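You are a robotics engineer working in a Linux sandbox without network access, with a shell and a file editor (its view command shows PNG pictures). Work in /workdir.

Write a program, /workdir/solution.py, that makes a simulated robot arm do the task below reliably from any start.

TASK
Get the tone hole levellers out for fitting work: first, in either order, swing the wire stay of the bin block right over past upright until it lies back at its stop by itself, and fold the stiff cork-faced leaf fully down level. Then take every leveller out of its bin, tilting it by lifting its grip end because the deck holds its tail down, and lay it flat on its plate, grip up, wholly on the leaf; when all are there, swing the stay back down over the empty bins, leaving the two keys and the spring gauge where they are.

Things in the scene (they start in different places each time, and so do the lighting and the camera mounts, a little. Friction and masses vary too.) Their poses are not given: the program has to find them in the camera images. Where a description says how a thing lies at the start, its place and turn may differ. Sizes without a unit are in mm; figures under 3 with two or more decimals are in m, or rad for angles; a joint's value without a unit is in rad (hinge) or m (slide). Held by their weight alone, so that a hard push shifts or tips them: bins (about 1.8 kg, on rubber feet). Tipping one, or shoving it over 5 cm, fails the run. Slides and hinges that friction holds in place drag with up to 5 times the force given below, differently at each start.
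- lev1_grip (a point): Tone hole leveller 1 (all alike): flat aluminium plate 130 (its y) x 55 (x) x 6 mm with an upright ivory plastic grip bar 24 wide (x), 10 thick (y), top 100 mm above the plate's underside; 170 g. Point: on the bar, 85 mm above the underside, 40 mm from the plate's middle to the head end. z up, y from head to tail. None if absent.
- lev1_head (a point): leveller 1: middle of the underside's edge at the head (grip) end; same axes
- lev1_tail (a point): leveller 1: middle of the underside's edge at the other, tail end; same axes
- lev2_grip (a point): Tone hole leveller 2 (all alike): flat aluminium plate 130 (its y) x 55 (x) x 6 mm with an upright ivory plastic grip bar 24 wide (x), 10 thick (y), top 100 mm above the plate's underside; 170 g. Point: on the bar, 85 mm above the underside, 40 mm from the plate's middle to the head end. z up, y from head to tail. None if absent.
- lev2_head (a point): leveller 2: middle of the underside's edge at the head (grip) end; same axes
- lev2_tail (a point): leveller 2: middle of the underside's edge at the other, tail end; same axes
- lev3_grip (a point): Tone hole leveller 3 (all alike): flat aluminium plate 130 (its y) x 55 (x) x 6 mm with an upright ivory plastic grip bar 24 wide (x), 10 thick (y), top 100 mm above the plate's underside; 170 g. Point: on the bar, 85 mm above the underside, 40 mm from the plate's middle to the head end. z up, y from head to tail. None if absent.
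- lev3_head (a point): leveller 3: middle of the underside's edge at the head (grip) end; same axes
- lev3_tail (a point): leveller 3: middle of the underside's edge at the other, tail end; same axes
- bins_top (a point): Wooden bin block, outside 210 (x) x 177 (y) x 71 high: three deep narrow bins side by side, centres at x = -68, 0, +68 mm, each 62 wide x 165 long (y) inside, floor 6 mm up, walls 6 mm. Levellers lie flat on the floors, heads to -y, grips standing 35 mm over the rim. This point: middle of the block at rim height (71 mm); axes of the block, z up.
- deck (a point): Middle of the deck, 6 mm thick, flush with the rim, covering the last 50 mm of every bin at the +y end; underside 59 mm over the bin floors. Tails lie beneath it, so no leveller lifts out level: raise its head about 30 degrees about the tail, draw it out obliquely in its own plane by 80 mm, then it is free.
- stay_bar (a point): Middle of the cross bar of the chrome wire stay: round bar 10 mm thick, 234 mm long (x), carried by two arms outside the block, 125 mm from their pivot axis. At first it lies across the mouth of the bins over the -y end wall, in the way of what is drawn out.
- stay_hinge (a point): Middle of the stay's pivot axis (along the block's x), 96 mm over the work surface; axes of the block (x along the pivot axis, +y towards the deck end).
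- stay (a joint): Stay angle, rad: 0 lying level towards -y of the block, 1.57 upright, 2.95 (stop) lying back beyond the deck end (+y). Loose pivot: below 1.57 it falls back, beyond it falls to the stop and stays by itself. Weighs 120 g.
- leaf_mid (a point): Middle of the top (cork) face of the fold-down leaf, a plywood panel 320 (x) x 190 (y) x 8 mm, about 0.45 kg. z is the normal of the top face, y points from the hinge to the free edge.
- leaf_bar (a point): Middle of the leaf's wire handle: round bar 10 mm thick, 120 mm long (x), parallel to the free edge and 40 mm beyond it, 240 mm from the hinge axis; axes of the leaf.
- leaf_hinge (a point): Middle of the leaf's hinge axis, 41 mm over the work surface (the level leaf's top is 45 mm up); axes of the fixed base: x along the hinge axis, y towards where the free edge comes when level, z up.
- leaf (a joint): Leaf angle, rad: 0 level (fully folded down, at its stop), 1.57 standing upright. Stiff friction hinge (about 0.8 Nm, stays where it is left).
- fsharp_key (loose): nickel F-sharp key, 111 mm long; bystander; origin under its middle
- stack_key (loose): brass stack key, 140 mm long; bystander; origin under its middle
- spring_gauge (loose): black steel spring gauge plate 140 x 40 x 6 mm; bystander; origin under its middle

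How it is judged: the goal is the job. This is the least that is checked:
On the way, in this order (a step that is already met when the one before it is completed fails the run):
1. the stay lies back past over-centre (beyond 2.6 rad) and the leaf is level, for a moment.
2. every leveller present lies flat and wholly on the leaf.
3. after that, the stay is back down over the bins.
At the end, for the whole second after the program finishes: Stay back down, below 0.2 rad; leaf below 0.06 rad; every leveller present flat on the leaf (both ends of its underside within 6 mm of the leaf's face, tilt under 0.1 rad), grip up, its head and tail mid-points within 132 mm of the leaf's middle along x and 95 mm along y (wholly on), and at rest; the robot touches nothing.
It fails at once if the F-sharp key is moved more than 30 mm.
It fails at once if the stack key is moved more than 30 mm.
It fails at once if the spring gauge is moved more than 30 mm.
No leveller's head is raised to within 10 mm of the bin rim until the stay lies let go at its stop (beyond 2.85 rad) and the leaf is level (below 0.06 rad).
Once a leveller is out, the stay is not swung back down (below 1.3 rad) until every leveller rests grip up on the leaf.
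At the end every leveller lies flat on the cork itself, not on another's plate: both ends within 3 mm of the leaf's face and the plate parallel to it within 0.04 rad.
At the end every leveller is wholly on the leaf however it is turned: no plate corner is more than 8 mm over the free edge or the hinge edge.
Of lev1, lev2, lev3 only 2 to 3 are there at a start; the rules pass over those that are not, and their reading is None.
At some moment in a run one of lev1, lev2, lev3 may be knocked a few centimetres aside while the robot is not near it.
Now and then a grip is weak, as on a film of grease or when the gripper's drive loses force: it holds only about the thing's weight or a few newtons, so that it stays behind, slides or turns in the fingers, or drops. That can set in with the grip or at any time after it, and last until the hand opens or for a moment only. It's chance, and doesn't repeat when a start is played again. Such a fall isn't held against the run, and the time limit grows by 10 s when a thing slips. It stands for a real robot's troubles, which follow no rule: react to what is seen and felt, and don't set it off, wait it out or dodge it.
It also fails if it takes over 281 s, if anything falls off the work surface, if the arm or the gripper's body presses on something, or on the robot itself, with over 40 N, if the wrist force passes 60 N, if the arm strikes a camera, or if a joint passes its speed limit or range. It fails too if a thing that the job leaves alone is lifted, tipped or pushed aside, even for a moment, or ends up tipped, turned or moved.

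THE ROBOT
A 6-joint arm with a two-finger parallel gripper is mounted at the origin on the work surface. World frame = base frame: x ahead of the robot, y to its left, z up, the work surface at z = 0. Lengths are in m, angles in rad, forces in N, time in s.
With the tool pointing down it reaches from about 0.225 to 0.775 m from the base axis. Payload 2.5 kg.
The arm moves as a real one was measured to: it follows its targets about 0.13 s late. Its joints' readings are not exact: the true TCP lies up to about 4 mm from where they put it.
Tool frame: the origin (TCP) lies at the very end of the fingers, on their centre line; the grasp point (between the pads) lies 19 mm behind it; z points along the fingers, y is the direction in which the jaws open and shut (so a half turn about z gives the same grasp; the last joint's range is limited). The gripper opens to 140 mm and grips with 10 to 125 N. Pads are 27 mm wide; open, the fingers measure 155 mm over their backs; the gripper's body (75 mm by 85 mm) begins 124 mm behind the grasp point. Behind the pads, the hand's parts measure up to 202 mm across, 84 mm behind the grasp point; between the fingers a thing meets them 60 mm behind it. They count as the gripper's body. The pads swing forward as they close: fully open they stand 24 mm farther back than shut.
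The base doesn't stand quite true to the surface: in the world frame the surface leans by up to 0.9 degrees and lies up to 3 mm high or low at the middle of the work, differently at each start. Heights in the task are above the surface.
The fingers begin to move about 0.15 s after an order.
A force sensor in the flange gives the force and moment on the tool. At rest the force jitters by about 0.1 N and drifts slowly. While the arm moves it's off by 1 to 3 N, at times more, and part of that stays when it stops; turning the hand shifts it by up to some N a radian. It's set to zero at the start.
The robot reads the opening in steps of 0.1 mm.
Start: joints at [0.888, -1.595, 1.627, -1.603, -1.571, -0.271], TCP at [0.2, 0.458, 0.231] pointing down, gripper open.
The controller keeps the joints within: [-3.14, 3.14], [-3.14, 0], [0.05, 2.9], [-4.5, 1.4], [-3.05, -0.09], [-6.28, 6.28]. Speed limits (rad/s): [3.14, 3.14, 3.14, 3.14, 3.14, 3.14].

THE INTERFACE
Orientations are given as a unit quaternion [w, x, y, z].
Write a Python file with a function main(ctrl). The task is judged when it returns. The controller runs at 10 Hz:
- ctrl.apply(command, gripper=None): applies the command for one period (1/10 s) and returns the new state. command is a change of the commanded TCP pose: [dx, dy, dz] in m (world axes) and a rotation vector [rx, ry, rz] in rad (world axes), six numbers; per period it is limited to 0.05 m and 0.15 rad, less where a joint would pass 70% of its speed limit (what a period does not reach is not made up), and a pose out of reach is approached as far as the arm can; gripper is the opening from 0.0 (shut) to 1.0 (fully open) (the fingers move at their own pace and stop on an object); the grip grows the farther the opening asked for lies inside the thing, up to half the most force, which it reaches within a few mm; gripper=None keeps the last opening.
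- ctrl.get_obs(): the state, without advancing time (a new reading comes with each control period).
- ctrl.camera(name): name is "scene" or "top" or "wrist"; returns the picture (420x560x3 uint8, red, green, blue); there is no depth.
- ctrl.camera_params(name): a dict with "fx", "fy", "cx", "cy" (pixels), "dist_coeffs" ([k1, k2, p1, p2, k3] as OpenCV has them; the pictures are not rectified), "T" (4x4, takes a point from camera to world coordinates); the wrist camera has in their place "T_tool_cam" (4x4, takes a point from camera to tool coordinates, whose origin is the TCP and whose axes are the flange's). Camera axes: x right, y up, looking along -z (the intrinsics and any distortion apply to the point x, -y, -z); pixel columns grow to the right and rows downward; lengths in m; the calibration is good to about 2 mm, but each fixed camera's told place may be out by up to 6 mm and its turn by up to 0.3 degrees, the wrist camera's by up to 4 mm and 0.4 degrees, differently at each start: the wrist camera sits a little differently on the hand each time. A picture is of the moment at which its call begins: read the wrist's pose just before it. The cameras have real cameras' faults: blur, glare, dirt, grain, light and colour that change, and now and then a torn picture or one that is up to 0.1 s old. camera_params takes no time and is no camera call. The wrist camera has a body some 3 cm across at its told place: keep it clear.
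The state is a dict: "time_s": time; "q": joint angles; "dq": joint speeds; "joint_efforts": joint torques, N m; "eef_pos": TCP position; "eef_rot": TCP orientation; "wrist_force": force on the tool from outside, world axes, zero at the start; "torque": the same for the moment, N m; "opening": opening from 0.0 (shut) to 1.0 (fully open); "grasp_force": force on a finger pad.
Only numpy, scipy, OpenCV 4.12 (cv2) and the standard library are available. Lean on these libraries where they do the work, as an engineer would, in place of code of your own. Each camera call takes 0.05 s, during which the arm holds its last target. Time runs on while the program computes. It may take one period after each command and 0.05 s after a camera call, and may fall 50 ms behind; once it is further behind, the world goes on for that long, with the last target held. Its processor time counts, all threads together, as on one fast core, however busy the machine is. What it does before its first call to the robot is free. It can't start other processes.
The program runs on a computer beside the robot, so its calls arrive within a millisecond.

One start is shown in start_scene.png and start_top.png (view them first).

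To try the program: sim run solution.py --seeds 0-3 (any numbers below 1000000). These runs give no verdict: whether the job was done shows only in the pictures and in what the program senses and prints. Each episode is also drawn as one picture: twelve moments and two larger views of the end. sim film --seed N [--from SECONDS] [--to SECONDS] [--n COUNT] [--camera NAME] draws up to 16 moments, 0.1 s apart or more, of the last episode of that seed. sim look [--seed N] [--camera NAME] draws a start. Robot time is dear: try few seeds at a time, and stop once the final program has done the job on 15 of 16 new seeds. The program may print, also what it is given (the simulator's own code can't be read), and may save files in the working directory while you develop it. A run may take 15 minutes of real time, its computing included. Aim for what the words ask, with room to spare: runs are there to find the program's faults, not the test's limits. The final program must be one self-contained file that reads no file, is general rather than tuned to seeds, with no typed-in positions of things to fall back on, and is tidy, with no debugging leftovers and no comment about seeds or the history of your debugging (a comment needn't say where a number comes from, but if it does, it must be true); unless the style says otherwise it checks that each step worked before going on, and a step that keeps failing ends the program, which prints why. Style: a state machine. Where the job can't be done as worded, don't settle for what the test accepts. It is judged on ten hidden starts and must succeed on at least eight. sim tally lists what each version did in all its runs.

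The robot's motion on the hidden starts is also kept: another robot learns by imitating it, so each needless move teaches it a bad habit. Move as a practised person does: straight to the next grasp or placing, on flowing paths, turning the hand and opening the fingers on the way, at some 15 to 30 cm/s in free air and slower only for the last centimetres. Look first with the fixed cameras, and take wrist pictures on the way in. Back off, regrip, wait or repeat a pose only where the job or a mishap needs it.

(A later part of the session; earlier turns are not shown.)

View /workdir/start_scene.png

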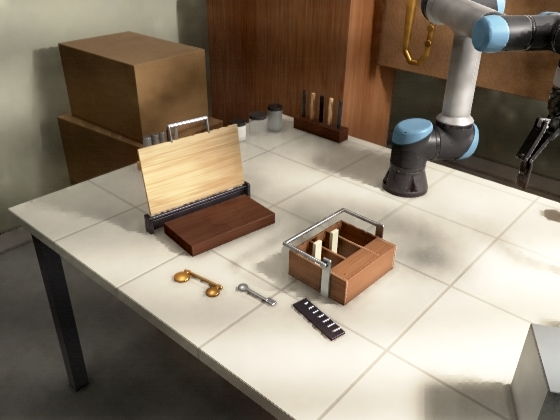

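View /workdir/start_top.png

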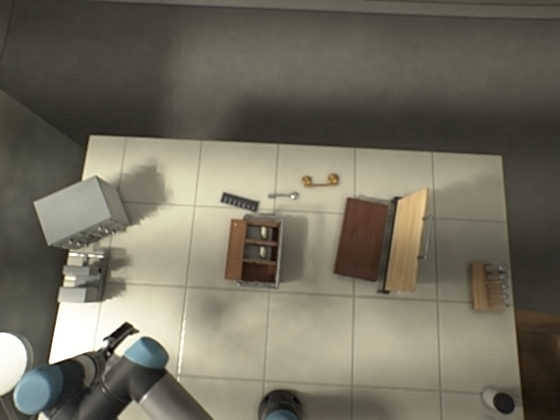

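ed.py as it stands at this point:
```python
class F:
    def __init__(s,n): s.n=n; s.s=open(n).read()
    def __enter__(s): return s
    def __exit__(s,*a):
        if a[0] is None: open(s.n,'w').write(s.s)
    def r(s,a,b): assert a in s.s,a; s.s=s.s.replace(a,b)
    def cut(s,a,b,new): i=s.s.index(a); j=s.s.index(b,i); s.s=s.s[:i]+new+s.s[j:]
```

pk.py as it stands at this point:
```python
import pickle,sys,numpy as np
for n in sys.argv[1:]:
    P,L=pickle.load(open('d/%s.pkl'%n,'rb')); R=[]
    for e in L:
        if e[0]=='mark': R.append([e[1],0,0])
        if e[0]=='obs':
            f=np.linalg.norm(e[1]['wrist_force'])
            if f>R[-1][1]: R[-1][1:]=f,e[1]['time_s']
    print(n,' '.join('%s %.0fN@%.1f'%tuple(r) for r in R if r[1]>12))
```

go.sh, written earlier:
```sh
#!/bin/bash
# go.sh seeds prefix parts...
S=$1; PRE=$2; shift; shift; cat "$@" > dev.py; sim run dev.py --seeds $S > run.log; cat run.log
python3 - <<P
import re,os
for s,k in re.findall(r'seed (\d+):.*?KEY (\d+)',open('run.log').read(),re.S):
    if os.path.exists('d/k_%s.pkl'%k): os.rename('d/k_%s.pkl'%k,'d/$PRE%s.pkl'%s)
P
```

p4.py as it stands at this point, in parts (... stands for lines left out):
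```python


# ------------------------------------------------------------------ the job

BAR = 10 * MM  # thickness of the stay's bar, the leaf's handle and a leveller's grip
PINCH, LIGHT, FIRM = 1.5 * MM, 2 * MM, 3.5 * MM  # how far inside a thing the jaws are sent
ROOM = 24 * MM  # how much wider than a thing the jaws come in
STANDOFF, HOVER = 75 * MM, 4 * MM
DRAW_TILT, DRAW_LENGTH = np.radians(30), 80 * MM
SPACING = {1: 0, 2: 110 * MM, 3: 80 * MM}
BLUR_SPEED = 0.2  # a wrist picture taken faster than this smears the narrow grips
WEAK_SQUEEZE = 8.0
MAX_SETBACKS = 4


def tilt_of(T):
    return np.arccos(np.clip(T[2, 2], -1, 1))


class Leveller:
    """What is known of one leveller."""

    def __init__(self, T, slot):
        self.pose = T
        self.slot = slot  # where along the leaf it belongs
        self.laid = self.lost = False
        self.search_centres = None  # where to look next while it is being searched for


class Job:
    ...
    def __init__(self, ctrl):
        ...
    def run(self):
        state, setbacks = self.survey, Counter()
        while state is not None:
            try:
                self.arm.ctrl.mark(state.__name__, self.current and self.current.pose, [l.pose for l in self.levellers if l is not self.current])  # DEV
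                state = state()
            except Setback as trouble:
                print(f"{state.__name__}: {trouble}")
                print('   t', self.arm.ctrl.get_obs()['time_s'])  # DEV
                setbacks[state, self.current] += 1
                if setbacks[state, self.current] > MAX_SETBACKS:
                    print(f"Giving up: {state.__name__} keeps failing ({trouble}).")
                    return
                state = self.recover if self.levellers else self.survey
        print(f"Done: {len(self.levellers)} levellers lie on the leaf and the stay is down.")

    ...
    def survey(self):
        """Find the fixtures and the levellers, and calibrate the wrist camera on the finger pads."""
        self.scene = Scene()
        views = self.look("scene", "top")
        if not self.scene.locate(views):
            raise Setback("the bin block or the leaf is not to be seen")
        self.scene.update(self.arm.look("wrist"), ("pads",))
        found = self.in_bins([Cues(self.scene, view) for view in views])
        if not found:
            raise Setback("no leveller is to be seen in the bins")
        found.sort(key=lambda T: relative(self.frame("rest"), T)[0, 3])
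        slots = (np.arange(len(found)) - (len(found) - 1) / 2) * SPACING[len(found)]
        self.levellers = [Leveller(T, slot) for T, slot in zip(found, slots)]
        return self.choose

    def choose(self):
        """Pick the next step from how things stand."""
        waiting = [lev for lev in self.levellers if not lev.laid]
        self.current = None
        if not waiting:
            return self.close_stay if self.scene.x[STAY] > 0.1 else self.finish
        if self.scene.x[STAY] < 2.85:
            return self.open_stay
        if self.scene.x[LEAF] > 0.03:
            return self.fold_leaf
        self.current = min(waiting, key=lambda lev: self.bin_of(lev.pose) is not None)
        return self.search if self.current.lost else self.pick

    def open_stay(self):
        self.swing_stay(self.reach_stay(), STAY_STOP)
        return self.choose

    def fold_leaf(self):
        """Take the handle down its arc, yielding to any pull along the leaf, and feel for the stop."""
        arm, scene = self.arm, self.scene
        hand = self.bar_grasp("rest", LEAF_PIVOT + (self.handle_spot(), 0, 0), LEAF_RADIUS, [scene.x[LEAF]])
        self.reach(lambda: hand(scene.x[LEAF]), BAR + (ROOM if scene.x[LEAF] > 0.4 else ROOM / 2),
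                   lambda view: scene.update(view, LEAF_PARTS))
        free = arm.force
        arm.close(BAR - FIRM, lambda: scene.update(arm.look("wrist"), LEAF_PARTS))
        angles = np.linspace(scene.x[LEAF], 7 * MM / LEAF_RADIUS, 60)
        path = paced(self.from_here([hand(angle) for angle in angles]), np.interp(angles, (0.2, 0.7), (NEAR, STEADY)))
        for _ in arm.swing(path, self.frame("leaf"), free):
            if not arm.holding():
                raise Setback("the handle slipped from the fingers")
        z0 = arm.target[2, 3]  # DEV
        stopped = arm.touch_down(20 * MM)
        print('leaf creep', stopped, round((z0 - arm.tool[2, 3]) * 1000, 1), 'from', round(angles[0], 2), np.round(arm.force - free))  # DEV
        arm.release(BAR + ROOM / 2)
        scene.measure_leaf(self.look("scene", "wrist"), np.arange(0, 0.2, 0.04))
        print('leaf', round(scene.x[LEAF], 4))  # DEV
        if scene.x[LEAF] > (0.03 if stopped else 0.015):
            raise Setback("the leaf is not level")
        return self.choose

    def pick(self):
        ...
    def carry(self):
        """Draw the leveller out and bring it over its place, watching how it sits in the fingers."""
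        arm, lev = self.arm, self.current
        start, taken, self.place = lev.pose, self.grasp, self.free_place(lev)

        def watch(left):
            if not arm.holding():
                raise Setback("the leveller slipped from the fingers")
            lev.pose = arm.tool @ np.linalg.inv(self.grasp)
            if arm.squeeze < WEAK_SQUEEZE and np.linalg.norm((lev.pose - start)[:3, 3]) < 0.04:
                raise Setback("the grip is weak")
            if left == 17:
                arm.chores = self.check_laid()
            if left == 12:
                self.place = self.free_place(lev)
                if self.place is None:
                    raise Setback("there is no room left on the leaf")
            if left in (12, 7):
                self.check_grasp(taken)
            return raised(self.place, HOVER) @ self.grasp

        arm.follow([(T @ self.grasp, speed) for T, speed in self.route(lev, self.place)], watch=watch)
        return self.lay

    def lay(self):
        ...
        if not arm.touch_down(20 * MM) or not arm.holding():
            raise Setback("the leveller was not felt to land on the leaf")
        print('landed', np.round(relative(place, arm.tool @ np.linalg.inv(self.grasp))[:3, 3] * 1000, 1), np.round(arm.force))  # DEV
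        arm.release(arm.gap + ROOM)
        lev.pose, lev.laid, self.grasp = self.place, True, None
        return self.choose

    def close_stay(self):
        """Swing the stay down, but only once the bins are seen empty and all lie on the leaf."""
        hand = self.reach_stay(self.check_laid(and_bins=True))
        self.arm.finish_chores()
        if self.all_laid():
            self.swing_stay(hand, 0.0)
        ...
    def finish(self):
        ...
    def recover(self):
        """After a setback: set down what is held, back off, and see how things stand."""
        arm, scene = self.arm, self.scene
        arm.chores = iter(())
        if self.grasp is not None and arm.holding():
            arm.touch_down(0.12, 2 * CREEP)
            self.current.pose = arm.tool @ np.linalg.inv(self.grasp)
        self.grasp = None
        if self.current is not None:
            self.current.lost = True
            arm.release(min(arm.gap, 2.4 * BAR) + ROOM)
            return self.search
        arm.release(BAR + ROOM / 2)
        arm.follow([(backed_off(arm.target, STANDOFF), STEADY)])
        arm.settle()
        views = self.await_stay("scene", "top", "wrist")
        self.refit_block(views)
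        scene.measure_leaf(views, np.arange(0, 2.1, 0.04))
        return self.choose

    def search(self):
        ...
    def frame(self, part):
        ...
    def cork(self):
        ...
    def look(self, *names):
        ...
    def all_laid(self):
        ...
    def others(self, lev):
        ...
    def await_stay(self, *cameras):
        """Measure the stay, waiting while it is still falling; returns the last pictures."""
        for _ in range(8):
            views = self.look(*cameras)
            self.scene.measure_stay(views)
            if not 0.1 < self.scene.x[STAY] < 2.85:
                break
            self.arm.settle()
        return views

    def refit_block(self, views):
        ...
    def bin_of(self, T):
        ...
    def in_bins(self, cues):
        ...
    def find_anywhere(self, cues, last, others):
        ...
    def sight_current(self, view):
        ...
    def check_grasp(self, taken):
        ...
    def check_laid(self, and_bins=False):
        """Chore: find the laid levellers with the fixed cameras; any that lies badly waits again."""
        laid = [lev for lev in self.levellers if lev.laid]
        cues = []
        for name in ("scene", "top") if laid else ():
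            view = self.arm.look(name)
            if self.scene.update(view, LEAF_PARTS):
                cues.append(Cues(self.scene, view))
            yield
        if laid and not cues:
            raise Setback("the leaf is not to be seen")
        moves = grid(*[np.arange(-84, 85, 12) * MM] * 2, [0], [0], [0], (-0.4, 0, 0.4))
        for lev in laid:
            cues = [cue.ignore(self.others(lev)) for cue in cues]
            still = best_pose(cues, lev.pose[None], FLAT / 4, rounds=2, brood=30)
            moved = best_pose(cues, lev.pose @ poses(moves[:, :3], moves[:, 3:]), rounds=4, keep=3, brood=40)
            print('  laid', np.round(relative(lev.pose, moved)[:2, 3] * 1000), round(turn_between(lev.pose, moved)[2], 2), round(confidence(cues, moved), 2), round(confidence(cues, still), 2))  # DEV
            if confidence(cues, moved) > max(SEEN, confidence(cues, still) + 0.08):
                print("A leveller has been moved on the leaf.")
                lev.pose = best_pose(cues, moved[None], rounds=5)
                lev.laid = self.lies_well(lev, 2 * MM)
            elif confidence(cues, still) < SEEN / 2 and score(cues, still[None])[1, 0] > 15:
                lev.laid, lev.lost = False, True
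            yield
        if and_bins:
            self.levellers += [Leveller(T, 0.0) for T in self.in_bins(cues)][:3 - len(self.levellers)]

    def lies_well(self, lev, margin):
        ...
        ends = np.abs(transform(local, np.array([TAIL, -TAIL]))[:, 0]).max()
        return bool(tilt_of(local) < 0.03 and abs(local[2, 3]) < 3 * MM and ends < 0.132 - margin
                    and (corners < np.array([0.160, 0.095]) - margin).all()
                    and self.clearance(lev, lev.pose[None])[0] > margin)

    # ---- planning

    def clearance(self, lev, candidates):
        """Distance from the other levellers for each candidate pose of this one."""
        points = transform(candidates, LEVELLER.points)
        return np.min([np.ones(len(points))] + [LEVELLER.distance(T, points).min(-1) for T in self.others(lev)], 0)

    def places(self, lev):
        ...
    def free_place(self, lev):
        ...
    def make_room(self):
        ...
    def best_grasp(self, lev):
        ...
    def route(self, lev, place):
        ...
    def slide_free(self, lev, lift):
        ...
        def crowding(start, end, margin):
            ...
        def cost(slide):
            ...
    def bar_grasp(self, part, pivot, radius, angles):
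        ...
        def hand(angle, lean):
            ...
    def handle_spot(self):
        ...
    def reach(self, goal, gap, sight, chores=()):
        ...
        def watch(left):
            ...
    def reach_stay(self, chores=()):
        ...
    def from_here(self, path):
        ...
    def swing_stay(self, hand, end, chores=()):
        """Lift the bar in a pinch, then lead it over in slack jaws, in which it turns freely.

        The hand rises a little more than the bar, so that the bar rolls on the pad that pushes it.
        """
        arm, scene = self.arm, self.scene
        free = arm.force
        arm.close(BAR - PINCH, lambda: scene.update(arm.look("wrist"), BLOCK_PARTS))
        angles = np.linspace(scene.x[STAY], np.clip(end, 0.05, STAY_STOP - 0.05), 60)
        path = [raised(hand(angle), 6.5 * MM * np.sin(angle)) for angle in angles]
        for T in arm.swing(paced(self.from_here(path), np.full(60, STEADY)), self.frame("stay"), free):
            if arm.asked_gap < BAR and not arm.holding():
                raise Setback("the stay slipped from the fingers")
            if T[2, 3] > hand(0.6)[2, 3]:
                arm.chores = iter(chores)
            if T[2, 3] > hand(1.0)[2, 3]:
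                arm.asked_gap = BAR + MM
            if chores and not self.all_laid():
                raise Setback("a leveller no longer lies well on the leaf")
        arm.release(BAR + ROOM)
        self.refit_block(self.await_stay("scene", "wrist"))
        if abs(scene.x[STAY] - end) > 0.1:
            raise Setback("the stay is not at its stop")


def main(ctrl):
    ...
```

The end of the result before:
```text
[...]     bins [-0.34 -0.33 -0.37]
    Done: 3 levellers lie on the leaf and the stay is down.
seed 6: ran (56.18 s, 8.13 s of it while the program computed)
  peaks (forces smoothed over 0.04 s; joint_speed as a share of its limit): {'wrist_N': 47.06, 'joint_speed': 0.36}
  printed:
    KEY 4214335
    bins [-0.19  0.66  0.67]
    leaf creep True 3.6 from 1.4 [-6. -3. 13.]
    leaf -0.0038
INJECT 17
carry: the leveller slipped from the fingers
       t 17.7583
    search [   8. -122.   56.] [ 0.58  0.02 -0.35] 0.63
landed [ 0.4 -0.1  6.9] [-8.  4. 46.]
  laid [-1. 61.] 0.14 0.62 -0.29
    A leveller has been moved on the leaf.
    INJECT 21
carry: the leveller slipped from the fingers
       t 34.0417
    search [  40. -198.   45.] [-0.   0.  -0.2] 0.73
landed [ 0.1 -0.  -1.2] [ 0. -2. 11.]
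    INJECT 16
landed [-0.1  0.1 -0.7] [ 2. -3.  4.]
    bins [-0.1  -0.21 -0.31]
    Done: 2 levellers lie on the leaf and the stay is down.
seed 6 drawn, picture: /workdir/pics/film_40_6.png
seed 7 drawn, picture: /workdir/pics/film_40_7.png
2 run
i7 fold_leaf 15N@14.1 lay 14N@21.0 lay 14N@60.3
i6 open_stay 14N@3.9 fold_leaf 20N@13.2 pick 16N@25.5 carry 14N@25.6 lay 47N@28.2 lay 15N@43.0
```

```bash
cd /workdir; python3 - <<'E'
from ed import F
with F('p4.py') as f:
    f.cut("        state, setbacks = self.survey","        print(f\"Done",'''        state, attempts, why = self.survey, Counter(), "its result does not last"
        while state is not None:
            attempts[state, self.current] += state != self.choose
            if attempts[state, self.current] > MAX_ATTEMPTS:
                print(f"Giving up: {state.__name__} keeps failing ({why}).")
                return
            try:
                self.arm.ctrl.mark(state.__name__, self.current and self.current.pose, [l.pose for l in self.levellers if l is not self.current])  # DEV
                state = state()
            except Setback as trouble:
                why = f"{state.__name__}: {trouble}"
                print(why)
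                print('   t', self.arm.ctrl.get_obs()['time_s'])  # DEV
                state = self.recover if self.levellers else self.survey
''')
    f.r("MAX_SETBACKS = 4","MAX_ATTEMPTS = 7")
    f.r("STANDOFF, HOVER = 75 * MM, 4 * MM","STANDOFF = 75 * MM\nHOVER, WARY_HOVER = 4 * MM, 12 * MM  # heights from which a leveller is lowered by feel\nLEAF_LEVEL, STAY_DOWN, STAY_BACK = 0.02, 0.1, 2.85")
    f.r("x[STAY] > 0.1","x[STAY] > STAY_DOWN"); f.r("x[STAY] < 2.85","x[STAY] < STAY_BACK"); f.r("not 0.1 <","not STAY_DOWN <")
    f.r("x[LEAF] > 0.03:","x[LEAF] > LEAF_LEVEL:"); f.r("(0.03 if stopped else 0.015)","LEAF_LEVEL"); f.r("stopped = arm.touch","arm.touch"); f.r("'leaf creep', stopped,","'leaf creep',")
    f.cut("        found.sort(key","        return self.choose","        self.enlist(found)\n")
    f.r("            self.levellers += [Leveller(T, 0.0) for T in self.in_bins(cues)][:3 - len(self.levellers)]","            self.enlist(self.in_bins(cues))")
    f.r("        if and_bins:","        if and_bins and len(self.levellers) < len(BIN_X):")
    f.r("def __init__(self, T, slot):","def __init__(self, T):"); f.r("self.slot = slot ","self.slot = 0.0 ")
    f.r("    def clearance(",'''    def enlist(self, found):
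        """Add the levellers found at these poses, and share out the leaf's width."""
        self.levellers += [Leveller(T) for T in found][:len(BIN_X) - len(self.levellers)]
        self.levellers.sort(key=lambda lev: relative(self.frame("rest"), lev.pose)[0, 3])
        count = len(self.levellers)
        for k, lev in enumerate(self.levellers):
            lev.slot = (k - (count - 1) / 2) * SPACING[count]

    def clearance(''')
    f.r('''            if not arm.holding():
                raise Setback("the handle slipped from the fingers")''','''            if arm.squeeze < WEAK_SQUEEZE:
                raise Setback("the grip on the handle has gone")''')
    f.r('''if arm.asked_gap < BAR and not arm.holding():''','''if arm.asked_gap < BAR and not arm.holding():''')
    f.r("        start, taken, self.place = lev.pose, self.grasp, self.free_place(lev)\n",'''        start, taken, self.place = lev.pose, self.grasp, self.free_place(lev)
        sure = self.bin_of(start) is not None or tilt_of(relative(self.place, start)) < 0.01
''')
    f.r("raised(self.place, HOVER) @","raised(self.place, HOVER if sure else WARY_HOVER) @")
    f.r("            arm.touch_down(0.12, 2 * CREEP)\n",'''            depths = np.arange(0, 0.15, 2 * MM)
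            lowered = poses(grid([0], [0], -depths)) @ arm.tool @ np.linalg.inv(self.grasp)
            arm.touch_down(depths[np.argmax(Solidity(scene.frames()).score(lowered)[0] < 0)] - 5 * MM, 2 * CREEP)
''')
    f.cut("        cues = []\n        for name","        moves = grid(*[np.arange(-84",'''        if not laid:
            return
        cues = []
        for name in ("scene", "top"):
            view = self.arm.look(name)
            if self.scene.update(view, LEAF_PARTS) or name == "top" and not cues:
                cues.append(Cues(self.scene, view))
            yield
''')
    f.r("            if confidence(cues, moved) > max(SEEN, confidence(cues, still) + 0.08):",'''            distance = np.linalg.norm(transform(moved, PLATE_CORNERS) - transform(lev.pose, PLATE_CORNERS), axis=1)
            if distance.max() > 12 * MM and confidence(cues, moved) > max(SEEN, confidence(cues, still) + 0.08):''')
E
cat > inj2.py <<'E'


_st={'m':None,'k':0,'on':False,'cnt':{}}
_ra=_Rec.apply
def _ap(s,cmd,g=None):
    M=[e for e in s.log if e[0]=='mark'][-1]
    if M is not _st['m']: _st.update(m=M,k=0); _st['cnt'][M[1]]=_st['cnt'].get(M[1],0)+1
    on=False
    if g is not None and g<.0099/.14:
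        _st['k']+=1
        on=M[1] in('open_stay','fold_leaf','close_stay') and _st['cnt'][M[1]]==1 and _st['k']>(12 if M[1]=='fold_leaf' else 0)
    o=_ra(s,cmd,.0102/.14 if on else g)
    return dict(o,grasp_force=20.) if on and o['opening']<.08 else o
_Rec.apply=_ap
E
./go.sh 7,4 j p1.py p2.py p3.py p4.py rec.py inj2.py | sed -E 's/ +(sight|hand) [^;]*;//g' | grep -v '^ *laid \[ \?-\?[0-4]\. \+-\?[0-4]\.\]'; python3 pk.py j7 j4
```

```text
seed 7: ran (54.75 s, 0.85 s of it while the program computed)
  peaks (forces smoothed over 0.04 s; joint_speed as a share of its limit): {'wrist_N': 28.55, 'joint_speed': 0.37}
  printed:
    KEY 3574890
    bins [0.72 0.72 0.7 ]
    leaf creep 18.9 from 1.07 [ 0. -1.  0.]
    leaf 0.1255
    fold_leaf: the leaf is not level
       t 14.7583
    leaf creep 7.2 from 0.13 [-10.   7.  21.]
    leaf -0.0078
landed [-0.  -0.   1.8] [-2. -3.  3.]
landed [ 0.2 -0.2  2.2] [-2. -5.  8.]
      laid [-29. -24.] -0.09 0.86 -0.25
    A leveller has been moved on the leaf.
landed [ 0.  -0.1  2.8] [-2. -4.  5.]
landed [ 0.1 -0.1  0.3] [-1. -4.  4.]
      laid [-6.  2.] -0.03 0.76 0.66
    Done: 3 levellers lie on the leaf and the stay is down.
seed 4: ran (52.69 s, 0.79 s of it while the program computed)
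  peaks (forces smoothed over 0.04 s; joint_speed as a share of its limit): {'wrist_N': 21.69, 'joint_speed': 0.47}
  printed:
    KEY 3829509
    bins [0.55 0.68 0.72]
    leaf creep 18.7 from 1.14 [ 2. -1.  2.]
    leaf 0.026
    fold_leaf: the leaf is not level
       t 15.1417
    leaf creep 6.9 from 0.07 [-7.  6. 13.]
    leaf 0.0017
landed [ 0.2 -0.2  2.3] [-1.  6. 13.]
landed [-0.1  0.2  2.6] [-1.  3.  3.]
landed [ 0.1 -0.2  2.3] [-2.  5.  9.]
    Done: 3 levellers lie on the leaf and the stay is down.
seed 4 drawn, picture: /workdir/pics/film_42_4.png
seed 7 drawn, picture: /workdir/pics/film_42_7.png
2 run
j7 fold_leaf 13N@10.4 fold_leaf 26N@19.6
j4 fold_leaf 23N@19.8 lay 16N@27.4
```

```bash
cd /workdir; cat p1.py p2.py p3.py p4.py | grep -v '# DEV$' > solution.py; awk 'length>120{print FILENAME":"FNR": "length}' solution.py; wc -l solution.py; grep -v '# DEV$' p4.py
```

```text
solution.py:512: 121
solution.py:516: 121
1351 solution.py


# ------------------------------------------------------------------ the job

BAR = 10 * MM  # thickness of the stay's bar, the leaf's handle and a leveller's grip
PINCH, LIGHT, FIRM = 1.5 * MM, 2 * MM, 3.5 * MM  # how far inside a thing the jaws are sent
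ROOM = 24 * MM  # how much wider than a thing the jaws come in
STANDOFF = 75 * MM
HOVER, WARY_HOVER = 4 * MM, 12 * MM  # heights from which a leveller is lowered by feel
LEAF_LEVEL, STAY_DOWN, STAY_BACK = 0.02, 0.1, 2.85
DRAW_TILT, DRAW_LENGTH = np.radians(30), 80 * MM
SPACING = {1: 0, 2: 110 * MM, 3: 80 * MM}
BLUR_SPEED = 0.2  # a wrist picture taken faster than this smears the narrow grips
WEAK_SQUEEZE = 8.0
MAX_ATTEMPTS = 7


def tilt_of(T):
    return np.arccos(np.clip(T[2, 2], -1, 1))


class Leveller:
    """What is known of one leveller."""

    def __init__(self, T):
        self.pose = T
        self.slot = 0.0  # where along the leaf it belongs
        self.laid = self.lost = False
        self.search_centres = None  # where to look next while it is being searched for


class Job:
    """The state machine. Each state does one step, checks it and returns the next state."""

    def __init__(self, ctrl):
        self.arm, self.scene = Arm(ctrl), Scene()
        self.levellers = []
        self.current = None  # the leveller being moved
        self.grasp = None  # the hand's pose in that leveller's frame while it is held
        self.place = None  # where it is to be laid

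    def run(self):
        state, attempts, why = self.survey, Counter(), "its result does not last"
        while state is not None:
            attempts[state, self.current] += state != self.choose
            if attempts[state, self.current] > MAX_ATTEMPTS:
                print(f"Giving up: {state.__name__} keeps failing ({why}).")
                return
            try:
                state = state()
            except Setback as trouble:
                why = f"{state.__name__}: {trouble}"
                print(why)
                state = self.recover if self.levellers else self.survey
        print(f"Done: {len(self.levellers)} levellers lie on the leaf and the stay is down.")

    # ---- states

    def survey(self):
        """Find the fixtures and the levellers, and calibrate the wrist camera on the finger pads."""
        self.scene = Scene()
        views = self.look("scene", "top")
        if not self.scene.locate(views):
            raise Setback("the bin block or the leaf is not to be seen")
        self.scene.update(self.arm.look("wrist"), ("pads",))
        found = self.in_bins([Cues(self.scene, view) for view in views])
        if not found:
            raise Setback("no leveller is to be seen in the bins")
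        self.enlist(found)
        return self.choose

    def choose(self):
        """Pick the next step from how things stand."""
        waiting = [lev for lev in self.levellers if not lev.laid]
        self.current = None
        if not waiting:
            return self.close_stay if self.scene.x[STAY] > STAY_DOWN else self.finish
        if self.scene.x[STAY] < STAY_BACK:
            return self.open_stay
        if self.scene.x[LEAF] > LEAF_LEVEL:
            return self.fold_leaf
        self.current = min(waiting, key=lambda lev: self.bin_of(lev.pose) is not None)
        return self.search if self.current.lost else self.pick

    def open_stay(self):
        self.swing_stay(self.reach_stay(), STAY_STOP)
        return self.choose

    def fold_leaf(self):
        """Take the handle down its arc, yielding to any pull along the leaf, and feel for the stop."""
        arm, scene = self.arm, self.scene
        hand = self.bar_grasp("rest", LEAF_PIVOT + (self.handle_spot(), 0, 0), LEAF_RADIUS, [scene.x[LEAF]])
        self.reach(lambda: hand(scene.x[LEAF]), BAR + (ROOM if scene.x[LEAF] > 0.4 else ROOM / 2),
                   lambda view: scene.update(view, LEAF_PARTS))
        free = arm.force
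        arm.close(BAR - FIRM, lambda: scene.update(arm.look("wrist"), LEAF_PARTS))
        angles = np.linspace(scene.x[LEAF], 7 * MM / LEAF_RADIUS, 60)
        path = paced(self.from_here([hand(angle) for angle in angles]), np.interp(angles, (0.2, 0.7), (NEAR, STEADY)))
        for _ in arm.swing(path, self.frame("leaf"), free):
            if arm.squeeze < WEAK_SQUEEZE:
                raise Setback("the grip on the handle has gone")
        arm.touch_down(20 * MM)
        arm.release(BAR + ROOM / 2)
        scene.measure_leaf(self.look("scene", "wrist"), np.arange(0, 0.2, 0.04))
        if scene.x[LEAF] > LEAF_LEVEL:
            raise Setback("the leaf is not level")
        return self.choose

    def pick(self):
        """Grasp the current leveller, checking meanwhile on those already laid."""
        arm, lev = self.arm, self.current
        grasp, thickness = self.best_grasp(lev)
        self.reach(lambda: lev.pose @ grasp, thickness + ROOM, self.sight_current, self.check_laid())
        arm.close(thickness - LIGHT)
        arm.finish_chores()
        if self.free_place(lev) is None:
            arm.release(thickness + ROOM)
            self.make_room()
            return self.choose
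        self.grasp, lev.search_centres = grasp, None
        return self.carry

    def carry(self):
        """Draw the leveller out and bring it over its place, watching how it sits in the fingers."""
        arm, lev = self.arm, self.current
        start, taken, self.place = lev.pose, self.grasp, self.free_place(lev)
        sure = self.bin_of(start) is not None or tilt_of(relative(self.place, start)) < 0.01

        def watch(left):
            if not arm.holding():
                raise Setback("the leveller slipped from the fingers")
            lev.pose = arm.tool @ np.linalg.inv(self.grasp)
            if arm.squeeze < WEAK_SQUEEZE and np.linalg.norm((lev.pose - start)[:3, 3]) < 0.04:
                raise Setback("the grip is weak")
            if left == 17:
                arm.chores = self.check_laid()
            if left == 12:
                self.place = self.free_place(lev)
                if self.place is None:
                    raise Setback("there is no room left on the leaf")
            if left in (12, 7):
                self.check_grasp(taken)
            return raised(self.place, HOVER if sure else WARY_HOVER) @ self.grasp

        arm.follow([(T @ self.grasp, speed) for T, speed in self.route(lev, self.place)], watch=watch)
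        return self.lay

    def lay(self):
        """Lower the leveller until the leaf bears it, and let go."""
        arm, lev = self.arm, self.current
        if not arm.touch_down(20 * MM) or not arm.holding():
            raise Setback("the leveller was not felt to land on the leaf")
        arm.release(arm.gap + ROOM)
        lev.pose, lev.laid, self.grasp = self.place, True, None
        return self.choose

    def close_stay(self):
        """Swing the stay down, but only once the bins are seen empty and all lie on the leaf."""
        hand = self.reach_stay(self.check_laid(and_bins=True))
        self.arm.finish_chores()
        if self.all_laid():
            self.swing_stay(hand, 0.0)
        return self.choose

    def finish(self):
        """Lift the hand clear and take a last look at the leaf."""
        self.arm.follow([(backed_off(self.arm.target, STANDOFF), FAST)])
        self.arm.chores = self.check_laid()
        self.arm.finish_chores()
        return None if self.all_laid() else self.choose

    def recover(self):
        """After a setback: set down what is held, back off, and see how things stand."""
        arm, scene = self.arm, self.scene
        arm.chores = iter(())
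        if self.grasp is not None and arm.holding():
            depths = np.arange(0, 0.15, 2 * MM)
            lowered = poses(grid([0], [0], -depths)) @ arm.tool @ np.linalg.inv(self.grasp)
            arm.touch_down(depths[np.argmax(Solidity(scene.frames()).score(lowered)[0] < 0)] - 5 * MM, 2 * CREEP)
            self.current.pose = arm.tool @ np.linalg.inv(self.grasp)
        self.grasp = None
        if self.current is not None:
            self.current.lost = True
            arm.release(min(arm.gap, 2.4 * BAR) + ROOM)
            return self.search
        arm.release(BAR + ROOM / 2)
        arm.follow([(backed_off(arm.target, STANDOFF), STEADY)])
        arm.settle()
        views = self.await_stay("scene", "top", "wrist")
        self.refit_block(views)
        scene.measure_leaf(views, np.arange(0, 2.1, 0.04))
        return self.choose

    def search(self):
        """Look from above for a leveller that is not where it should be."""
        arm, lev = self.arm, self.current
        if lev.search_centres is None:
            around = ((0, 0, 0), (0, -0.07, 0), (-0.07, 0, 0), (0, 0.07, 0), (0.07, 0, 0))
            lev.search_centres = itertools.cycle([shifted(lev.pose, offset) for offset in around])
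        centre = next(lev.search_centres)
        above = pose((*centre[:2, 3], 0.21), (0, 0, np.arctan2(arm.target[1, 0], arm.target[0, 0])))
        clear = backed_off(arm.target, np.clip(0.18 - arm.target[2, 3], 0.002, 0.05))
        arm.follow([(clear, STEADY), (hand_at(above @ pose((-0.035, 0, 0))), FAST)])
        arm.settle()
        views = self.look("scene", "top", "wrist")
        self.refit_block(views)
        self.scene.measure_leaf(views, np.arange(0, 0.5, 0.04))
        cues = [Cues(self.scene, view).ignore(self.others(lev)) for view in views]
        found = self.find_anywhere(cues, centre, self.others(lev))
        if confidence(cues, found) < SEEN:
            raise Setback("the leveller is not to be seen")
        lev.pose = found
        lev.lost, lev.laid = False, self.lies_well(lev, 5 * MM)
        return self.choose

    # ---- looking

    def frame(self, part):
        return self.scene.frames()[part]

    def cork(self):
        return self.frame("leaf") @ pose(LEAF_MIDDLE)

    def look(self, *names):
        return [self.arm.look(name) for name in names]

    def all_laid(self):
        return all(lev.laid for lev in self.levellers)

    def others(self, lev):
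        return [other.pose for other in self.levellers if other is not lev and not other.lost]

    def await_stay(self, *cameras):
        """Measure the stay, waiting while it is still falling; returns the last pictures."""
        for _ in range(8):
            views = self.look(*cameras)
            self.scene.measure_stay(views)
            if not STAY_DOWN < self.scene.x[STAY] < STAY_BACK:
                break
            self.arm.settle()
        return views

    def refit_block(self, views):
        self.scene.loosen(BLOCK, (3 * MM, 3 * MM, 0.02))
        self.scene.update_all(views, BLOCK_PARTS)

    def bin_of(self, T):
        """The x of the bin in which a leveller at T lies flat, or None."""
        local = relative(self.frame("block"), T)
        if tilt_of(local) < 0.15 and (np.abs(local[:3, 3]) < (0.09, 0.03, 0.025)).all():
            return BIN_X[np.argmin(np.abs(BIN_X - local[0, 3]))]
        return None

    def in_bins(self, cues):
        found = [best_pose(cues, poses_in_bin(self.frame("block"), x)) for x in BIN_X]
        return [T for T in found if confidence(cues, T) > SEEN]

    def find_anywhere(self, cues, last, others):
        """The pose of a fallen leveller; flat in a bin or on the leaf if that fits about as well."""
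        vacant = [x for x in BIN_X if x not in map(self.bin_of, others)]
        in_bin = best_pose(cues, np.vstack([poses_in_bin(self.frame("block"), x) for x in vacant]))
        if confidence(cues, in_bin) > SURE:
            return in_bin
        frames = self.scene.frames()
        likely = shortlist(cues, resting_poses(frames, last), 500)
        free = best_pose(cues + [Solidity(frames)], likely, FREE, rounds=10, keep=50)
        local = relative(self.cork(), free)
        on_leaf = self.cork() @ pose(local[:3, 3] * (1, 1, 0), (0, 0, np.arctan2(local[1, 0], local[0, 0])))
        flat = best_pose(cues, np.array([in_bin, best_pose(cues, on_leaf[None], rounds=4)]))
        earned = score(cues, np.array([flat, free]))[0]
        return flat if earned[0] > 0.9 * earned[1] else free

    def sight_current(self, view):
        """Correct the current leveller's pose from a wrist picture."""
        lev = self.current
        x = self.bin_of(lev.pose)
        fitted = self.scene.update(view, BLOCK_PARTS if x is not None else BLOCK_PARTS + LEAF_PARTS)
        if view.speed > BLUR_SPEED or x is not None and not fitted:
            return False
        cues = [Cues(self.scene, view).ignore(self.others(lev))]
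        if x is None:
            found = best_pose(cues, poses(grid(*[np.arange(-14, 15, 2) * MM] * 2, [0])) @ lev.pose)
            if tilt_of(found) < 0.2:
                found = best_pose(cues, found[None], FLAT / 2, rounds=4)
        else:
            found = best_pose(cues, poses_in_bin(self.frame("block"), x))
        if confidence(cues, found) < SEEN:
            return False
        lev.pose = found
        return True

    def check_grasp(self, taken):
        """See whether the leveller has left the grasp in which it was taken; if so correct the grasp."""
        view = self.arm.look("wrist")
        cues = [Cues(self.scene, view)]
        moves = grid(np.arange(-6, 7, 1.5) * MM, [0], np.arange(-33, 4, 3) * MM, [0], np.arange(-3, 4) * 0.1, [0])
        moved = view.tool @ np.linalg.inv(taken) @ poses(moves[:, :3] + GRIP_POINT, moves[:, 3:]) @ pose(-GRIP_POINT)
        earned, possible = score(cues, moved)
        best, still = np.argmax(earned), (moves[:, 2] > -7 * MM) & (moves[:, 4] == 0)
        if possible[best] > 15 and earned[best] > max(1.4 * SEEN * possible[best], earned[still].max() + 1.5):
            print("carry: the leveller has slid in the fingers")
            self.grasp = relative(moved[best], view.tool)

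    def check_laid(self, and_bins=False):
        """Chore: find the laid levellers with the fixed cameras; any that lies badly waits again."""
        laid = [lev for lev in self.levellers if lev.laid]
        if not laid:
            return
        cues = []
        for name in ("scene", "top"):
            view = self.arm.look(name)
            if self.scene.update(view, LEAF_PARTS) or name == "top" and not cues:
                cues.append(Cues(self.scene, view))
            yield
        moves = grid(*[np.arange(-84, 85, 12) * MM] * 2, [0], [0], [0], (-0.4, 0, 0.4))
        for lev in laid:
            cues = [cue.ignore(self.others(lev)) for cue in cues]
            still = best_pose(cues, lev.pose[None], FLAT / 4, rounds=2, brood=30)
            moved = best_pose(cues, lev.pose @ poses(moves[:, :3], moves[:, 3:]), rounds=4, keep=3, brood=40)
            distance = np.linalg.norm(transform(moved, PLATE_CORNERS) - transform(lev.pose, PLATE_CORNERS), axis=1)
            if distance.max() > 12 * MM and confidence(cues, moved) > max(SEEN, confidence(cues, still) + 0.08):
                print("A leveller has been moved on the leaf.")
                lev.pose = best_pose(cues, moved[None], rounds=5)
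                lev.laid = self.lies_well(lev, 2 * MM)
            elif confidence(cues, still) < SEEN / 2 and score(cues, still[None])[1, 0] > 15:
                lev.laid, lev.lost = False, True
            yield
        if and_bins and len(self.levellers) < len(BIN_X):
            self.enlist(self.in_bins(cues))

    def lies_well(self, lev, margin):
        """Whether a leveller lies flat on the cork, wholly on it and apart from the others."""
        local = relative(self.cork(), lev.pose)
        corners = np.abs(transform(local, PLATE_CORNERS)[:, :2]).max(0)
        ends = np.abs(transform(local, np.array([TAIL, -TAIL]))[:, 0]).max()
        return bool(tilt_of(local) < 0.03 and abs(local[2, 3]) < 3 * MM and ends < 0.132 - margin
                    and (corners < np.array([0.160, 0.095]) - margin).all()
                    and self.clearance(lev, lev.pose[None])[0] > margin)

    # ---- planning

    def enlist(self, found):
        """Add the levellers found at these poses, and share out the leaf's width."""
        self.levellers += [Leveller(T) for T in found][:len(BIN_X) - len(self.levellers)]
        self.levellers.sort(key=lambda lev: relative(self.frame("rest"), lev.pose)[0, 3])
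        count = len(self.levellers)
        for k, lev in enumerate(self.levellers):
            lev.slot = (k - (count - 1) / 2) * SPACING[count]

    def clearance(self, lev, candidates):
        """Distance from the other levellers for each candidate pose of this one."""
        points = transform(candidates, LEVELLER.points)
        return np.min([np.ones(len(points))] + [LEVELLER.distance(T, points).min(-1) for T in self.others(lev)], 0)

    def places(self, lev):
        """Poses along the middle of the leaf, those nearest the leveller's own slot first."""
        cork = self.cork()
        turn = min((0, np.pi), key=lambda a: np.linalg.norm(turn_between(lev.pose, cork @ pose(rotvec=(0, 0, a)))))
        xs = sorted(np.arange(-115, 116, 5) * MM, key=lambda x: abs(x - lev.slot))
        return cork @ poses(grid(xs, [0], [0]), (0, 0, turn))

    def free_place(self, lev):
        places = self.places(lev)
        return next(iter(places[self.clearance(lev, places) > 12 * MM]), None)

    def make_room(self):
        """Have the laid leveller that is farthest from its slot laid again."""
        laid = [lev for lev in self.levellers if lev.laid]
        if all(lev.laid or self.bin_of(lev.pose) is not None for lev in self.levellers):
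            stray = max(laid, key=lambda lev: np.abs(transform(relative(self.cork(), lev.pose), PLATE_CORNERS)[:, 0]
                                                     - lev.slot).max())
            stray.laid = False
        elif self.bin_of(self.current.pose) is None:
            raise Setback("there is no room on the leaf")

    def best_grasp(self, lev):
        """The most upright grasp that is in reach and hits nothing, and the thickness it takes."""
        frames, place = self.scene.frames(), self.places(lev)[0]
        obstacles = [(SHAPES[part], frames[part]) for part in ("block", "stay") + PANEL_PARTS]
        obstacles += [(LEVELLER, T) for T in self.others(lev) + [lev.pose]]
        options = []
        for quarter, lean, depth in itertools.product(range(4), np.arange(-8, 9) / 8, (GRASP_DEPTH, 5 * MM)):
            grasp = hand_at(pose(GRIP_POINT, (0, 0, quarter * np.pi / 2)), lean, depth)
            cost = 0.5 * (quarter % 2) + 0.4 * (depth < GRASP_DEPTH)
            for hand in (lev.pose @ grasp, place @ grasp):
                cost += (np.pi - tilt_of(hand)) ** 2 - 0.15 * unit(hand[:2, 0]) @ unit(hand[:2, 3])
                cost += 10 * (stretch(backed_off(hand, STANDOFF)) > MAX_STRETCH)
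            options.append((cost, grasp, 24 * MM if quarter % 2 else BAR))
        options.sort(key=lambda option: option[0])
        for cost, grasp, thickness in options:
            half = (thickness + ROOM) / MM / 2
            shell = np.vstack([grid((-13, 0, 13), (half, half + 7), np.arange(-60, 1, 6)),
                               grid((-18, 18), (half + 20, half + 42), (-70, -90, -110)),
                               grid((-38, 38), [45], (-145, -190)), [(90, 15, -215)]]) * MM
            points = transform(lev.pose @ grasp, np.vstack([shell, shell * (1, -1, 1)]))
            if (cost < 5 and transform(np.linalg.inv(frames["surface"]), points)[:, 2].min() > 2 * MM
                    and min(shape.distance(T, points).min() for shape, T in obstacles) > 0.5 * MM):
                return grasp, thickness
        raise Setback("the leveller lies where the hand cannot take it")

    def route(self, lev, place):
        """(leveller pose, speed) legs from where it lies to just above its place."""
        block = self.frame("block")
        local = relative(block, lev.pose)
        tail = transform(local, TAIL[None])[0]
        if abs(tail[0]) < 0.1 and 0.02 < tail[1] < 0.09 and tail[2] < 0.05:
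            more = max(DRAW_TILT + np.arcsin(local[2, 1]), 0.02)
            pivot = raised(lev.pose, 4 * MM) @ pose(TAIL)
            out = [(pivot @ pose(rotvec=(-angle, 0, 0)) @ pose(-TAIL - (0, drawn, 0)), STEADY)
                   for angle, drawn in ((more / 2, 0), (more, 0), (more, DRAW_LENGTH))]
            out.append((block @ pose((tail[0], -0.14, RIM + 0.026)), FAST))
        else:
            lowest = transform(lev.pose, LEVELLER.points)[:, 2].min()
            on_leaf = tilt_of(lev.pose) < 0.1 and abs(lowest - place[2, 3]) < 0.01
            lift = 0.025 if on_leaf else max(RIM + 0.03 - lowest, 0.02) + 0.07 * (tilt_of(lev.pose) > 1)
            freed = self.slide_free(lev, lift)
            out = [(freed, NEAR / 2)] * (not np.allclose(freed, lev.pose)) + [(raised(freed, lift), NEAR)]
        down = [(raised(place, 0.035), FAST), (raised(place, HOVER), NEAR)]
        lined_up = [(shifted(place, self.cork()[:3, :3] @ (0, 0.07, 0.04)), FAST)]
        overhead = [(raised(out[-1][0], 0.09), FAST), (raised(place, 0.13), FAST)]
        for detour in ([], lined_up):
            path = flowing(out[-1][0] @ self.grasp, [(T @ self.grasp, NEAR) for T, _ in detour + down])
            if self.clearance(lev, path @ np.linalg.inv(self.grasp)).min() > 10 * MM:
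                return out + detour + down
        return out + overhead + down

    def slide_free(self, lev, lift):
        """Where to slide a leveller so that nothing, such as the leaf or its handle, is over it."""
        frames = self.scene.frames()
        obstacles = [(SHAPES[part], frames[part]) for part in ("block",) + PANEL_PARTS]
        obstacles += [(LEVELLER, T) for T in self.others(lev)]
        points = transform(lev.pose, np.vstack([LEVELLER.points, PLATE_CORNERS]))

        def crowding(start, end, margin):
            swept = points + np.linspace(start, end, 16)[:, None]
            return ramp(np.min([shape.distance(T, swept).min(1) for shape, T in obstacles], 0), margin, 0).sum()

        def cost(slide):
            length = np.linalg.norm(slide)
            return (crowding(slide + (0, 0, 0.01), slide + (0, 0, lift), 6 * MM)
                    + length * (10 + 10 * crowding((0, 0, 2 * MM), slide, 3 * MM)))

        if cost(np.zeros(3)) < 0.3:
            return lev.pose
        slides = grid(np.arange(-60, 61, 20), np.arange(-45, 46, 15), (5, 20)) * MM @ lev.pose[:3, :3].T
        return shifted(lev.pose, min(np.vstack([np.zeros(3), slides[slides[:, 2] > 0]]), key=cost))

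    def bar_grasp(self, part, pivot, radius, angles):
        """Hand pose on a hinged bar as a function of its angle, leaning only as far as reach needs."""
        def hand(angle, lean):
            frame = self.frame(part) @ pose(pivot + (0, radius * np.cos(angle), abs(radius) * np.sin(angle)))
            return hand_at(frame @ pose(rotvec=(0, 0, np.pi * (frame[:2, 0] @ self.frame(part)[:2, 3] < 0))), lean)

        lean = next((lean for lean in np.arange(0, 0.6, 0.05)
                     if all(stretch(backed_off(hand(angle, lean), STANDOFF)) < MAX_STRETCH for angle in angles)), 0.6)
        return lambda angle: hand(angle, lean)

    def handle_spot(self):
        """Where along the handle to grasp: the middle, unless the block will then be too near."""
        xs = np.array([0, -30, 30]) * MM
        points = transform(self.frame("rest"), grid(xs, [LEAF_RADIUS], [LEAF_PIVOT[2]]))
        return xs[np.argmax(np.minimum(SHAPES["block"].distance(self.frame("block"), points), 35 * MM))]

    # ---- moving

    def reach(self, goal, gap, sight, chores=()):
        """Go over whatever is in the way to goal(), which sight(wrist view) refines on the way in."""
        arm, sightings = self.arm, []
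        for fixture in (BLOCK, BASE):  # the arm's own error changes from place to place
            self.scene.loosen(fixture, (MM, MM, 0.002))
        start, standoff = arm.target, backed_off(goal(), STANDOFF)
        legs = [(standoff, FAST), (goal(), NEAR)]
        safe = max(transform(lev.pose, LEVELLER.points)[:, 2].max() for lev in self.levellers) + 0.03
        if np.linalg.norm((standoff - start)[:2, 3]) > 0.03:
            if standoff[2, 3] < RIM + 0.055:
                legs.insert(0, (raised(standoff, safe - standoff[2, 3]), FAST))
            if start[2, 3] < safe:
                legs.insert(0, (backed_off(start, max(0.045, safe - start[2, 3])), FAST))

        def watch(left):
            if left in (12, 7, 5):
                sightings.append(sight(arm.look("wrist")))
                if left == 5 and not any(sightings):
                    raise Setback("the wrist camera does not find the thing to grasp")
                return goal()
            if left == 4:
                arm.chores = iter(chores)
            return None

        arm.follow(legs, gap, watch)

    def reach_stay(self, chores=()):
        """Put the open jaws round the stay's bar, in line with a wall between two bins."""
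        block = self.frame("block")
        spot = -np.sign(block[:2, 0] @ block[:2, 3]) * BIN_X[2] / 2
        hand = self.bar_grasp("block", STAY_PIVOT + (spot, 0, 0), -STAY_RADIUS, (0, 2.2, STAY_STOP))
        self.reach(lambda: hand(self.scene.x[STAY]), BAR + ROOM,
                   lambda view: self.scene.update(view, BLOCK_PARTS), chores)
        return hand

    def from_here(self, path):
        """A path bent so that it starts where the hand is."""
        offset = (self.arm.target - path[0])[:3, 3]
        return [shifted(T, offset * (1 - ramp(k, 0, len(path) / 3))) for k, T in enumerate(path)]

    def swing_stay(self, hand, end, chores=()):
        """Lift the bar in a pinch, then lead it over in slack jaws, in which it turns freely.

        The hand rises a little more than the bar, so that the bar rolls on the pad that pushes it.
        """
        arm, scene = self.arm, self.scene
        free = arm.force
        arm.close(BAR - PINCH, lambda: scene.update(arm.look("wrist"), BLOCK_PARTS))
        angles = np.linspace(scene.x[STAY], np.clip(end, 0.05, STAY_STOP - 0.05), 60)
        path = [raised(hand(angle), 6.5 * MM * np.sin(angle)) for angle in angles]
        for T in arm.swing(paced(self.from_here(path), np.full(60, STEADY)), self.frame("stay"), free):
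            if arm.asked_gap < BAR and not arm.holding():
                raise Setback("the stay slipped from the fingers")
            if T[2, 3] > hand(0.6)[2, 3]:
                arm.chores = iter(chores)
            if T[2, 3] > hand(1.0)[2, 3]:
                arm.asked_gap = BAR + MM
            if chores and not self.all_laid():
                raise Setback("a leveller no longer lies well on the leaf")
        arm.release(BAR + ROOM)
        self.refit_block(self.await_stay("scene", "wrist"))
        if abs(scene.x[STAY] - end) > 0.1:
            raise Setback("the stay is not at its stop")


def main(ctrl):
    Job(ctrl).run()
```

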